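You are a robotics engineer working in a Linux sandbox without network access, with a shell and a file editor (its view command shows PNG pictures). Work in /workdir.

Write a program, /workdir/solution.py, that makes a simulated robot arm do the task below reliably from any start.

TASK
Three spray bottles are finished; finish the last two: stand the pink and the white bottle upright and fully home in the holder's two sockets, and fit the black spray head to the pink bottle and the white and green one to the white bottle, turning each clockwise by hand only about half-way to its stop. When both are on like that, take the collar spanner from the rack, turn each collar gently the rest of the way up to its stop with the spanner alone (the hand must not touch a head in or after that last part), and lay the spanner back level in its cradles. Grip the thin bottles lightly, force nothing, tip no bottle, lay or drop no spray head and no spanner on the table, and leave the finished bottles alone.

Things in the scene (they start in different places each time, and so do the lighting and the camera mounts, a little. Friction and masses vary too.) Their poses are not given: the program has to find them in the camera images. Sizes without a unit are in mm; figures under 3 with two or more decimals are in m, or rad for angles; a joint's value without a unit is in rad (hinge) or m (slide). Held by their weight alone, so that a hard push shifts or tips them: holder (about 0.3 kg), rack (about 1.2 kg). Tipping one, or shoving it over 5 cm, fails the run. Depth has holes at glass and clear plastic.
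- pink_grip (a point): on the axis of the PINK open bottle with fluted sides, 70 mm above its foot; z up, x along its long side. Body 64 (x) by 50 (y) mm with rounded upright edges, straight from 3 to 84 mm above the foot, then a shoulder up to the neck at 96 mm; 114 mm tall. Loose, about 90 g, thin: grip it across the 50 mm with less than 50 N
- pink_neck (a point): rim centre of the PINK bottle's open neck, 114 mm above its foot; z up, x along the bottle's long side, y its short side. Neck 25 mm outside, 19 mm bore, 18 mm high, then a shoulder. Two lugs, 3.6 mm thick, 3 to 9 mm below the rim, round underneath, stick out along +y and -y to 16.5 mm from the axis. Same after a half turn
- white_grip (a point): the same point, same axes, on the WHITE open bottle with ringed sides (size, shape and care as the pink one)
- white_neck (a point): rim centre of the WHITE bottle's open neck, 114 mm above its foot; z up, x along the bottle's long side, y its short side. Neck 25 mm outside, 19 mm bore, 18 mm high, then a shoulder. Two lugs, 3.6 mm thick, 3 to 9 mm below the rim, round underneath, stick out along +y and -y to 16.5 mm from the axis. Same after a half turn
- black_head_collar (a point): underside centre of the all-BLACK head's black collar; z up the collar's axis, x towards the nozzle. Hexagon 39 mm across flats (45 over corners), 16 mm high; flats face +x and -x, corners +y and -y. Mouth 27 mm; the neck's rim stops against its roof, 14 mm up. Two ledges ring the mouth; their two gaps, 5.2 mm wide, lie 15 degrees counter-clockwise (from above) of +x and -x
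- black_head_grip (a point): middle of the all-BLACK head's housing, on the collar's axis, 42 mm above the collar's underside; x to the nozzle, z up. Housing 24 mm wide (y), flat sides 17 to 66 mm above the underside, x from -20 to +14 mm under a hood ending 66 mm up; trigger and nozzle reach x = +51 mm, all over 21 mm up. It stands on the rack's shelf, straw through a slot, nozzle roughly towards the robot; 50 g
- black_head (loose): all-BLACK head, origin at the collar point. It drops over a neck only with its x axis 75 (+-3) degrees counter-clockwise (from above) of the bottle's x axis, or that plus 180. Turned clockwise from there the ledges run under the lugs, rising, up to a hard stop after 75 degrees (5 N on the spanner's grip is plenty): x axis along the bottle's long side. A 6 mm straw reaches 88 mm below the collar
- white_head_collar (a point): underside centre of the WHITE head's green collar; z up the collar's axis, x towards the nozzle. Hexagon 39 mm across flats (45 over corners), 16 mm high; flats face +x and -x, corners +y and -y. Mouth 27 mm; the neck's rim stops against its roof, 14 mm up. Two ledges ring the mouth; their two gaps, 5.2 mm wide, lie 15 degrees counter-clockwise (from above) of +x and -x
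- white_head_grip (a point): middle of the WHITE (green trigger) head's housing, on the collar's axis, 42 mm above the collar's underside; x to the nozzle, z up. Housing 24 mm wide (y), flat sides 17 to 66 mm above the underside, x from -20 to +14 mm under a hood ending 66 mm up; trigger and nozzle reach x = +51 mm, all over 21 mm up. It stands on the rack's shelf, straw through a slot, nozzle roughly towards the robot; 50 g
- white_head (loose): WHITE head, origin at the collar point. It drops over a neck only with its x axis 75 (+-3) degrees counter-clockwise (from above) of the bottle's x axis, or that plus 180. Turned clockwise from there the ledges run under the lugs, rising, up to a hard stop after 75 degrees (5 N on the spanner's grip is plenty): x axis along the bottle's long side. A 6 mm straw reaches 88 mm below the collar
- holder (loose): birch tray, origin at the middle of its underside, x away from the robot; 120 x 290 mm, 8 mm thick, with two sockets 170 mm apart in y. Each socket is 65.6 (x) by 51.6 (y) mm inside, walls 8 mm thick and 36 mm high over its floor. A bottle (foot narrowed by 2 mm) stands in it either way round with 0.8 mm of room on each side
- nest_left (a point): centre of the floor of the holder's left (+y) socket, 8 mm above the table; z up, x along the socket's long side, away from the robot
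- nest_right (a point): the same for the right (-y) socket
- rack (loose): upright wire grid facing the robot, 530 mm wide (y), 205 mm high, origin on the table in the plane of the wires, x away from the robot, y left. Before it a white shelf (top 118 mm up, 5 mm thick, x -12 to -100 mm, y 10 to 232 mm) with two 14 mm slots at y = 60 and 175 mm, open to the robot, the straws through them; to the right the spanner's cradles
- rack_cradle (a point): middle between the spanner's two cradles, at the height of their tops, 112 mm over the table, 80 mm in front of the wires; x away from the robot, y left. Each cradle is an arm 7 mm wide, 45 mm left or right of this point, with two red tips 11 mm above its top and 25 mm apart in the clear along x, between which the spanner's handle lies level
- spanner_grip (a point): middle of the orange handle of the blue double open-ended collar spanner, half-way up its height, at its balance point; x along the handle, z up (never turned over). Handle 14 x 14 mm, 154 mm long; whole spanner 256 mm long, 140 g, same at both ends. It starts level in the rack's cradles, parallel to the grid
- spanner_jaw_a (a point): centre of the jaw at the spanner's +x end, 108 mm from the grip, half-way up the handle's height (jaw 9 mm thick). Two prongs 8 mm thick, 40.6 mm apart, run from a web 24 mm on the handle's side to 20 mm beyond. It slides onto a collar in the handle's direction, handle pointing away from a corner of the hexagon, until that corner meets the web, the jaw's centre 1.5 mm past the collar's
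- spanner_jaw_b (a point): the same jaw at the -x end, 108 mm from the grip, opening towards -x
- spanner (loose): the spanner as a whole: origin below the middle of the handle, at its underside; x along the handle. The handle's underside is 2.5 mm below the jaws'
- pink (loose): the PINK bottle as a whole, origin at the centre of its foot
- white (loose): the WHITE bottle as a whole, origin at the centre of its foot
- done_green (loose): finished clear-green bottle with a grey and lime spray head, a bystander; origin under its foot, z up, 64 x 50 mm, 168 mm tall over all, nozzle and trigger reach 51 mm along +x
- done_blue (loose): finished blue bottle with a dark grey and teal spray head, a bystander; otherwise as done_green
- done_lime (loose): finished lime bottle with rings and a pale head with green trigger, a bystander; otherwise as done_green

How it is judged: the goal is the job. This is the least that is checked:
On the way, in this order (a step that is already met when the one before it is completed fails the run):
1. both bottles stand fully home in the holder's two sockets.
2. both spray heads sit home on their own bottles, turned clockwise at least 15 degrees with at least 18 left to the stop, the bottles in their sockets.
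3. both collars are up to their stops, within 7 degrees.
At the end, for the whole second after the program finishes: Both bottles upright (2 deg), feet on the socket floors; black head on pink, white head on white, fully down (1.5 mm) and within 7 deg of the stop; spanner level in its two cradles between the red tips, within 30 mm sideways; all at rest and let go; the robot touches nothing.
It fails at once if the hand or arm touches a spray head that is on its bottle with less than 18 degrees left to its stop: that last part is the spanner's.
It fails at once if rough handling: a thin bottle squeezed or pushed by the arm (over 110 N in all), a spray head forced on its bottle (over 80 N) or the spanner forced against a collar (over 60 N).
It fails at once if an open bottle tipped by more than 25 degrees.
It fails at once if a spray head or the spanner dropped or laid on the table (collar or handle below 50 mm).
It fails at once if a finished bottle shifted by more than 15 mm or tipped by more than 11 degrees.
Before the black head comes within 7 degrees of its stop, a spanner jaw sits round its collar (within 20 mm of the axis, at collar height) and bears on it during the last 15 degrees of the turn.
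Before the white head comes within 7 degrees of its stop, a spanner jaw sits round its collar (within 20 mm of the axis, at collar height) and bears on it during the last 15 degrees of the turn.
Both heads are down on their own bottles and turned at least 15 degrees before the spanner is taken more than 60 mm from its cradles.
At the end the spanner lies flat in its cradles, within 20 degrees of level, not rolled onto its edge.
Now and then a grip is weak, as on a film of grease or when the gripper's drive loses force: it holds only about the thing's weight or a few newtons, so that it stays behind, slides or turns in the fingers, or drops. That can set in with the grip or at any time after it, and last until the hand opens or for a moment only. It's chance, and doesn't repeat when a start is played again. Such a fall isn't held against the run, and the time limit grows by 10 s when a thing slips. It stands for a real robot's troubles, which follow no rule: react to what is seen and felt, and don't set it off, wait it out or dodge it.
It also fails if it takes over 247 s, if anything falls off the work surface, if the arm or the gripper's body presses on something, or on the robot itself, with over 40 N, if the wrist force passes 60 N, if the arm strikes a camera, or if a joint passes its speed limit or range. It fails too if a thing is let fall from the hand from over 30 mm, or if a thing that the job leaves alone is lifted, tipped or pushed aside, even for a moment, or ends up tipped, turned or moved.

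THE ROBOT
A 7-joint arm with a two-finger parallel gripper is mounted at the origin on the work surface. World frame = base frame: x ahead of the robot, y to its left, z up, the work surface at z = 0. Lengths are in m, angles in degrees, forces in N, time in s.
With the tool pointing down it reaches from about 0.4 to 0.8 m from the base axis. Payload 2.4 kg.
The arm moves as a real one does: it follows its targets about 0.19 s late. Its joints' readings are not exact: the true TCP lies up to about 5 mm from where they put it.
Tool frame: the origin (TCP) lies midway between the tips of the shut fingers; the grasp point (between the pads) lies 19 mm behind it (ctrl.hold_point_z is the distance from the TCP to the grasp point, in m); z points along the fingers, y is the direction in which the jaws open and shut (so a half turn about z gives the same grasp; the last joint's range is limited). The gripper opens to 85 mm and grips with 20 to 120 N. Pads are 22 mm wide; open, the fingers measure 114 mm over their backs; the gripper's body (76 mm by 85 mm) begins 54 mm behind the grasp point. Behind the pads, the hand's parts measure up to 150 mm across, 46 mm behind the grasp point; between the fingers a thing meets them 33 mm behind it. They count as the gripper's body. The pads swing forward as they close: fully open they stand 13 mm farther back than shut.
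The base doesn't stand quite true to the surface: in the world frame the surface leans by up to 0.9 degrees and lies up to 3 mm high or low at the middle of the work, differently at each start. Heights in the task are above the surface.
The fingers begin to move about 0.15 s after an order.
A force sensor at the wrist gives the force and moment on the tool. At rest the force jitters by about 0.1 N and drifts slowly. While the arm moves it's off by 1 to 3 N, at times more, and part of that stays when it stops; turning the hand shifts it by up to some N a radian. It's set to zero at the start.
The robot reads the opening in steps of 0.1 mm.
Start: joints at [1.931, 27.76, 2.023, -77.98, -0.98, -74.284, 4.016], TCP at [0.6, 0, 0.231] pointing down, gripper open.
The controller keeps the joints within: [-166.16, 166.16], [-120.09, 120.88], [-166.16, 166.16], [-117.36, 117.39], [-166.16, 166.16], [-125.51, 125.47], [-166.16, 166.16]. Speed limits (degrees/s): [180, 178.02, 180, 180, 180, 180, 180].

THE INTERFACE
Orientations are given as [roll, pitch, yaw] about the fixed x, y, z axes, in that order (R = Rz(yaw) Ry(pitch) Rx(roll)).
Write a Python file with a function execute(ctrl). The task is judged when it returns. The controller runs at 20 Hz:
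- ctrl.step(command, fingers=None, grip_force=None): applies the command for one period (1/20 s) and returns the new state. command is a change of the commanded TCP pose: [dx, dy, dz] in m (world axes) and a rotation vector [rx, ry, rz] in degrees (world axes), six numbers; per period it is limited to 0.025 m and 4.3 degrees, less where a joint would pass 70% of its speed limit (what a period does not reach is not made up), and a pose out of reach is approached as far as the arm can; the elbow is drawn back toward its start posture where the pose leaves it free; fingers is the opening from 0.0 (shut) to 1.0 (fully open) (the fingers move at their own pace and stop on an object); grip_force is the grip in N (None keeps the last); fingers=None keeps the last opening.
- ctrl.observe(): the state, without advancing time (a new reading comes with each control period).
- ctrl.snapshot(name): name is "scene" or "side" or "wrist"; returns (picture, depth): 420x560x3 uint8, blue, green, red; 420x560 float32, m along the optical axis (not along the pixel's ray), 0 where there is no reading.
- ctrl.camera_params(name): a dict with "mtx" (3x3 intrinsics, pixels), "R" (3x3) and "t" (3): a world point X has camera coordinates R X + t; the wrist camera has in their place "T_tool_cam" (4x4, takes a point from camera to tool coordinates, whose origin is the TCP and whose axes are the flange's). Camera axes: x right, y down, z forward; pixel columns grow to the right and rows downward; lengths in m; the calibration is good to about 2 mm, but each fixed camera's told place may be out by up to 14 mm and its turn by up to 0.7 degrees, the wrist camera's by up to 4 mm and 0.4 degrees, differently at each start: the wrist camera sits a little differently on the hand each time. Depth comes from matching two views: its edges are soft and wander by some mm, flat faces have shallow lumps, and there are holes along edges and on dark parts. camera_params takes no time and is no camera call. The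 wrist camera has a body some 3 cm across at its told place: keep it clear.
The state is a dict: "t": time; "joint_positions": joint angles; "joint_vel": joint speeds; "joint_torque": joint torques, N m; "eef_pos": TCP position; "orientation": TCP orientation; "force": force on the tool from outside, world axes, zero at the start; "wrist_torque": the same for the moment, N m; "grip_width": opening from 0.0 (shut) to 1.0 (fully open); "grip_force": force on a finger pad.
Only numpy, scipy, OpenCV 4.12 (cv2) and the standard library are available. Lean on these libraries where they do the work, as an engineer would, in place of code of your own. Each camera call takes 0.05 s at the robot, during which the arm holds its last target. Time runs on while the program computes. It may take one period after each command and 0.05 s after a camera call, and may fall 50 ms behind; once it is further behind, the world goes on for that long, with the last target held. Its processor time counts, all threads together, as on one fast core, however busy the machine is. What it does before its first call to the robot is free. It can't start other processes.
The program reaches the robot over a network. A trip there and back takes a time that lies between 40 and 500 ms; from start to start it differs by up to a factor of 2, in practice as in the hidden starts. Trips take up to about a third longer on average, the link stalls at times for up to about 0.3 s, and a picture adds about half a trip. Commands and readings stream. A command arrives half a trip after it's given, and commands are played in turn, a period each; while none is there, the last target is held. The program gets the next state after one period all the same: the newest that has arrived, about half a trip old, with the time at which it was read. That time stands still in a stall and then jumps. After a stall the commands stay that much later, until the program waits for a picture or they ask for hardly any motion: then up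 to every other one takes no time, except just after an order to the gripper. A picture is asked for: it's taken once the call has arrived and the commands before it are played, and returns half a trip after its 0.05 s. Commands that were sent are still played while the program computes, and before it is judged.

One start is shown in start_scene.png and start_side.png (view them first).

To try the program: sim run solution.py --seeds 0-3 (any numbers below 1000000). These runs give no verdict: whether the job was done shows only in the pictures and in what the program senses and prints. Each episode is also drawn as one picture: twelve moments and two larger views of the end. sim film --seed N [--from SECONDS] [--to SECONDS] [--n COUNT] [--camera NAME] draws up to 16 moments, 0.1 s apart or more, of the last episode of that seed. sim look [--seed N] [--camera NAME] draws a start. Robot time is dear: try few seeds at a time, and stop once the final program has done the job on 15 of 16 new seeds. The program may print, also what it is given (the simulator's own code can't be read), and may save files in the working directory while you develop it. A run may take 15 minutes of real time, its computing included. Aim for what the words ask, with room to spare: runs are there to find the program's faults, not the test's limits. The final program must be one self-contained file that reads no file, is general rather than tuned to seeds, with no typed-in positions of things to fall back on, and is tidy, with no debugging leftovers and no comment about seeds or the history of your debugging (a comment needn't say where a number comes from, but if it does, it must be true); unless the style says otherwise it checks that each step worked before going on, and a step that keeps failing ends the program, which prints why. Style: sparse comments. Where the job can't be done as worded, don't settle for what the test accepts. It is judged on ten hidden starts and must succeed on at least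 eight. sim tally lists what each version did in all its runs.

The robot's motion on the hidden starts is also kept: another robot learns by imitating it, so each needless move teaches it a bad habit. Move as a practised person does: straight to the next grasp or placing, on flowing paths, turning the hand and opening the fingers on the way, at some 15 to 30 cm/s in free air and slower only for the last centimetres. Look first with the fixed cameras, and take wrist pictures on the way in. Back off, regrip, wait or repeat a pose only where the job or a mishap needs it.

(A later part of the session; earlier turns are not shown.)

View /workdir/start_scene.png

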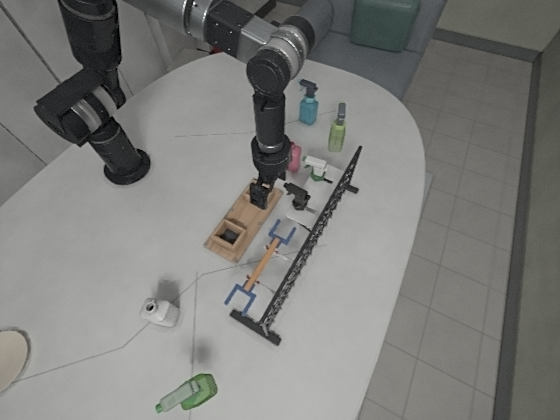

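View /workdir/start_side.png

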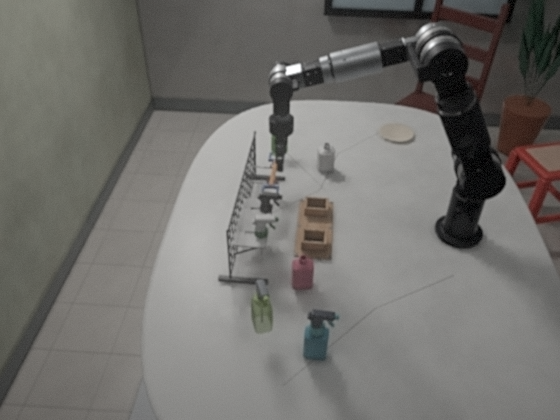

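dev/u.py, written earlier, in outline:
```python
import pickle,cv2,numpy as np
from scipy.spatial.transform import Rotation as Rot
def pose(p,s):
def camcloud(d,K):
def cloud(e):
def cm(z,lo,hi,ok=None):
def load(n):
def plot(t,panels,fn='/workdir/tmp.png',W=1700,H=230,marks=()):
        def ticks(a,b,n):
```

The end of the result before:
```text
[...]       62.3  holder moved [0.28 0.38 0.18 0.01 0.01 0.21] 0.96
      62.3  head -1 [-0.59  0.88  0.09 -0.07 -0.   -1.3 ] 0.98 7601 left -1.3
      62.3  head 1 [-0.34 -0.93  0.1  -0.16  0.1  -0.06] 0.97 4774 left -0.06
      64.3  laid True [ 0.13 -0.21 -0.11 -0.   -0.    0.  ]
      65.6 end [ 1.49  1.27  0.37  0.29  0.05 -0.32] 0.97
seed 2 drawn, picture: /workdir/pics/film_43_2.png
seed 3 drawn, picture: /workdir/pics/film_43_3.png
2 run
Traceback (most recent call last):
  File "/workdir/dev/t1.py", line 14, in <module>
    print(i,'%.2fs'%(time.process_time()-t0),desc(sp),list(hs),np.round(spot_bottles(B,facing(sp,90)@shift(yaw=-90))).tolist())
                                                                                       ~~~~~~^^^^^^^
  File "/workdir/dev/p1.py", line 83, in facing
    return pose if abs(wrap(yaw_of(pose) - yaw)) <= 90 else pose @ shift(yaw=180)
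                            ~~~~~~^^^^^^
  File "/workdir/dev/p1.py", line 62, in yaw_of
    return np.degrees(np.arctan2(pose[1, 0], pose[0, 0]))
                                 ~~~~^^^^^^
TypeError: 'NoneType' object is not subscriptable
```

View /workdir/pics/film_43_3.png

```bash
cd /workdir; python3 dev/v.py 3 41 66; python3 - <<'E'
import sys;sys.path.insert(0,'dev')
from u import *
for i in range(36):
    e=load(f's{i}')['wrist'];P=cloud(e);im=e[0].astype(float);b,g,r=im[...,0],im[...,1],im[...,2]
    m=(P[...,2]>.11)&(e[1]>0)&(r-b>30)&(g-b>12);w=(P[...,2]<.05)&(e[1]>0)&(r-b>18)&(g>b)&(np.abs(P[...,1])<.19)
    print(i,np.median(im[m],0),np.percentile(((r-b)/r)[m],[10,50,90]),np.percentile(((g-b)/r)[m],[10,50,90]),'wood',np.percentile(((r-b)/r)[w],[10,50,90]))
E
```

View /workdir/tmp.png

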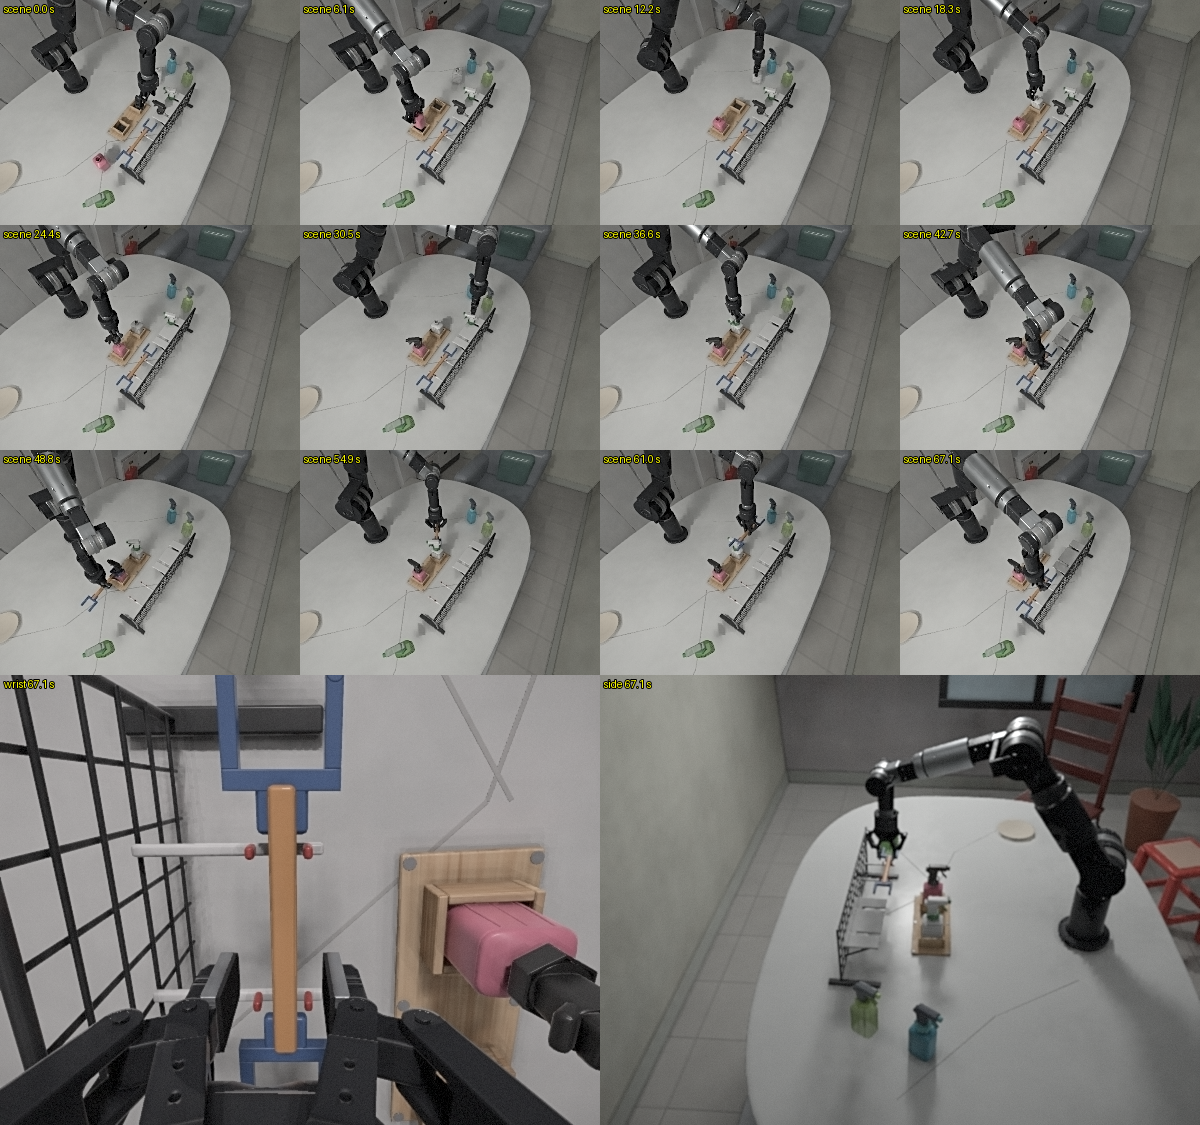

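```text
0 [ 93. 123. 162.] [0.351 0.407 0.444] [0.146 0.177 0.196] wood [0.256 0.308 0.376]
1 [ 96. 122. 158.] [0.329 0.39  0.423] [0.13  0.163 0.18 ] wood [0.229 0.278 0.356]
2 [100. 131. 172.] [0.343 0.4   0.439] [0.142 0.172 0.194] wood [0.256 0.312 0.398]
3 [ 98. 129. 169.] [0.341 0.409 0.441] [0.139 0.178 0.195] wood [0.245 0.297 0.402]
4 [103. 131. 170.] [0.32  0.373 0.408] [0.128 0.156 0.175] wood [0.244 0.292 0.35 ]
5 [ 96. 128. 168.] [0.335 0.421 0.44 ] [0.14  0.186 0.196] wood [0.231 0.283 0.379]
6 [ 91. 123. 164.] [0.357 0.443 0.46 ] [0.145 0.193 0.202] wood [0.25  0.292 0.341]
7 [ 94. 124. 162.] [0.354 0.413 0.44 ] [0.154 0.186 0.201] wood [0.265 0.312 0.377]
8 [ 86. 113. 148.] [0.367 0.412 0.438] [0.158 0.181 0.196] wood [0.248 0.291 0.351]
9 [102. 131. 170.] [0.327 0.4   0.415] [0.135 0.172 0.181] wood [0.235 0.28  0.321]
10 [108. 143. 187.] [0.333 0.4   0.444] [0.142 0.176 0.201] wood [0.25  0.304 0.389]
11 [ 93. 122. 160.] [0.357 0.416 0.449] [0.148 0.181 0.197] wood [0.254 0.314 0.434]
12 [ 93. 125. 165.] [0.342 0.436 0.452] [0.145 0.194 0.204] wood [0.226 0.272 0.37 ]
13 [106. 136. 176.] [0.322 0.397 0.415] [0.131 0.17  0.181] wood [0.243 0.293 0.341]
14 [104. 130. 164.] [0.302 0.359 0.384] [0.124 0.152 0.165] wood [0.219 0.266 0.305]
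15 [ 89. 116. 151.] [0.335 0.408 0.44 ] [0.143 0.179 0.196] wood [0.215 0.256 0.294]
16 [101. 128. 163.] [0.296 0.374 0.393] [0.124 0.164 0.174] wood [0.208 0.258 0.298]
17 [ 90. 117. 154.] [0.36  0.409 0.431] [0.151 0.177 0.19 ] wood [0.238 0.277 0.329]
18 [ 99. 131. 172.] [0.345 0.422 0.445] [0.142 0.184 0.197] wood [0.233 0.284 0.4  ]
19 [ 98. 127. 164.] [0.298 0.381 0.428] [0.122 0.166 0.191] wood [0.243 0.293 0.359]
20 [106. 138. 179.] [0.314 0.383 0.425] [0.128 0.165 0.189] wood [0.236 0.275 0.327]
21 [ 90. 119. 158.] [0.341 0.42  0.449] [0.141 0.182 0.197] wood [0.254 0.306 0.376]
22 [ 88. 119. 157.] [0.355 0.443 0.459] [0.154 0.2   0.21 ] wood [0.226 0.259 0.303]
23 [101. 133. 176.] [0.338 0.413 0.44 ] [0.14  0.179 0.195] wood [0.247 0.293 0.357]
24 [ 97. 127. 167.] [0.333 0.398 0.443] [0.136 0.172 0.198] wood [0.237 0.286 0.346]
25 [ 91. 122. 159.] [0.328 0.421 0.44 ] [0.139 0.188 0.199] wood [0.226 0.277 0.363]
26 [105. 135. 174.] [0.312 0.375 0.424] [0.13  0.164 0.189] wood [0.249 0.296 0.381]
27 [ 98. 130. 168.] [0.347 0.412 0.438] [0.154 0.19  0.204] wood [0.238 0.29  0.349]
28 [ 97. 130. 170.] [0.36  0.422 0.447] [0.154 0.188 0.202] wood [0.237 0.277 0.339]
29 [107. 140. 182.] [0.345 0.405 0.426] [0.146 0.177 0.189] wood [0.241 0.294 0.356]
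30 [ 98. 132. 172.] [0.341 0.426 0.451] [0.149 0.195 0.209] wood [0.231 0.286 0.388]
31 [109. 140. 179.] [0.293 0.359 0.41 ] [0.121 0.155 0.182] wood [0.241 0.292 0.373]
32 [ 94. 124. 164.] [0.318 0.408 0.443] [0.13  0.178 0.196] wood [0.235 0.273 0.338]
33 [ 98. 130. 171.] [0.347 0.407 0.448] [0.147 0.178 0.201] wood [0.256 0.307 0.368]
34 [ 92. 123. 161.] [0.365 0.433 0.449] [0.157 0.193 0.202] wood [0.241 0.283 0.333]
35 [116. 145. 184.] [0.299 0.365 0.398] [0.121 0.157 0.176] wood [0.223 0.271 0.349]
<stdin>:6: RuntimeWarning: divide by zero encountered in divide
<stdin>:6: RuntimeWarning: invalid value encountered in divide
```

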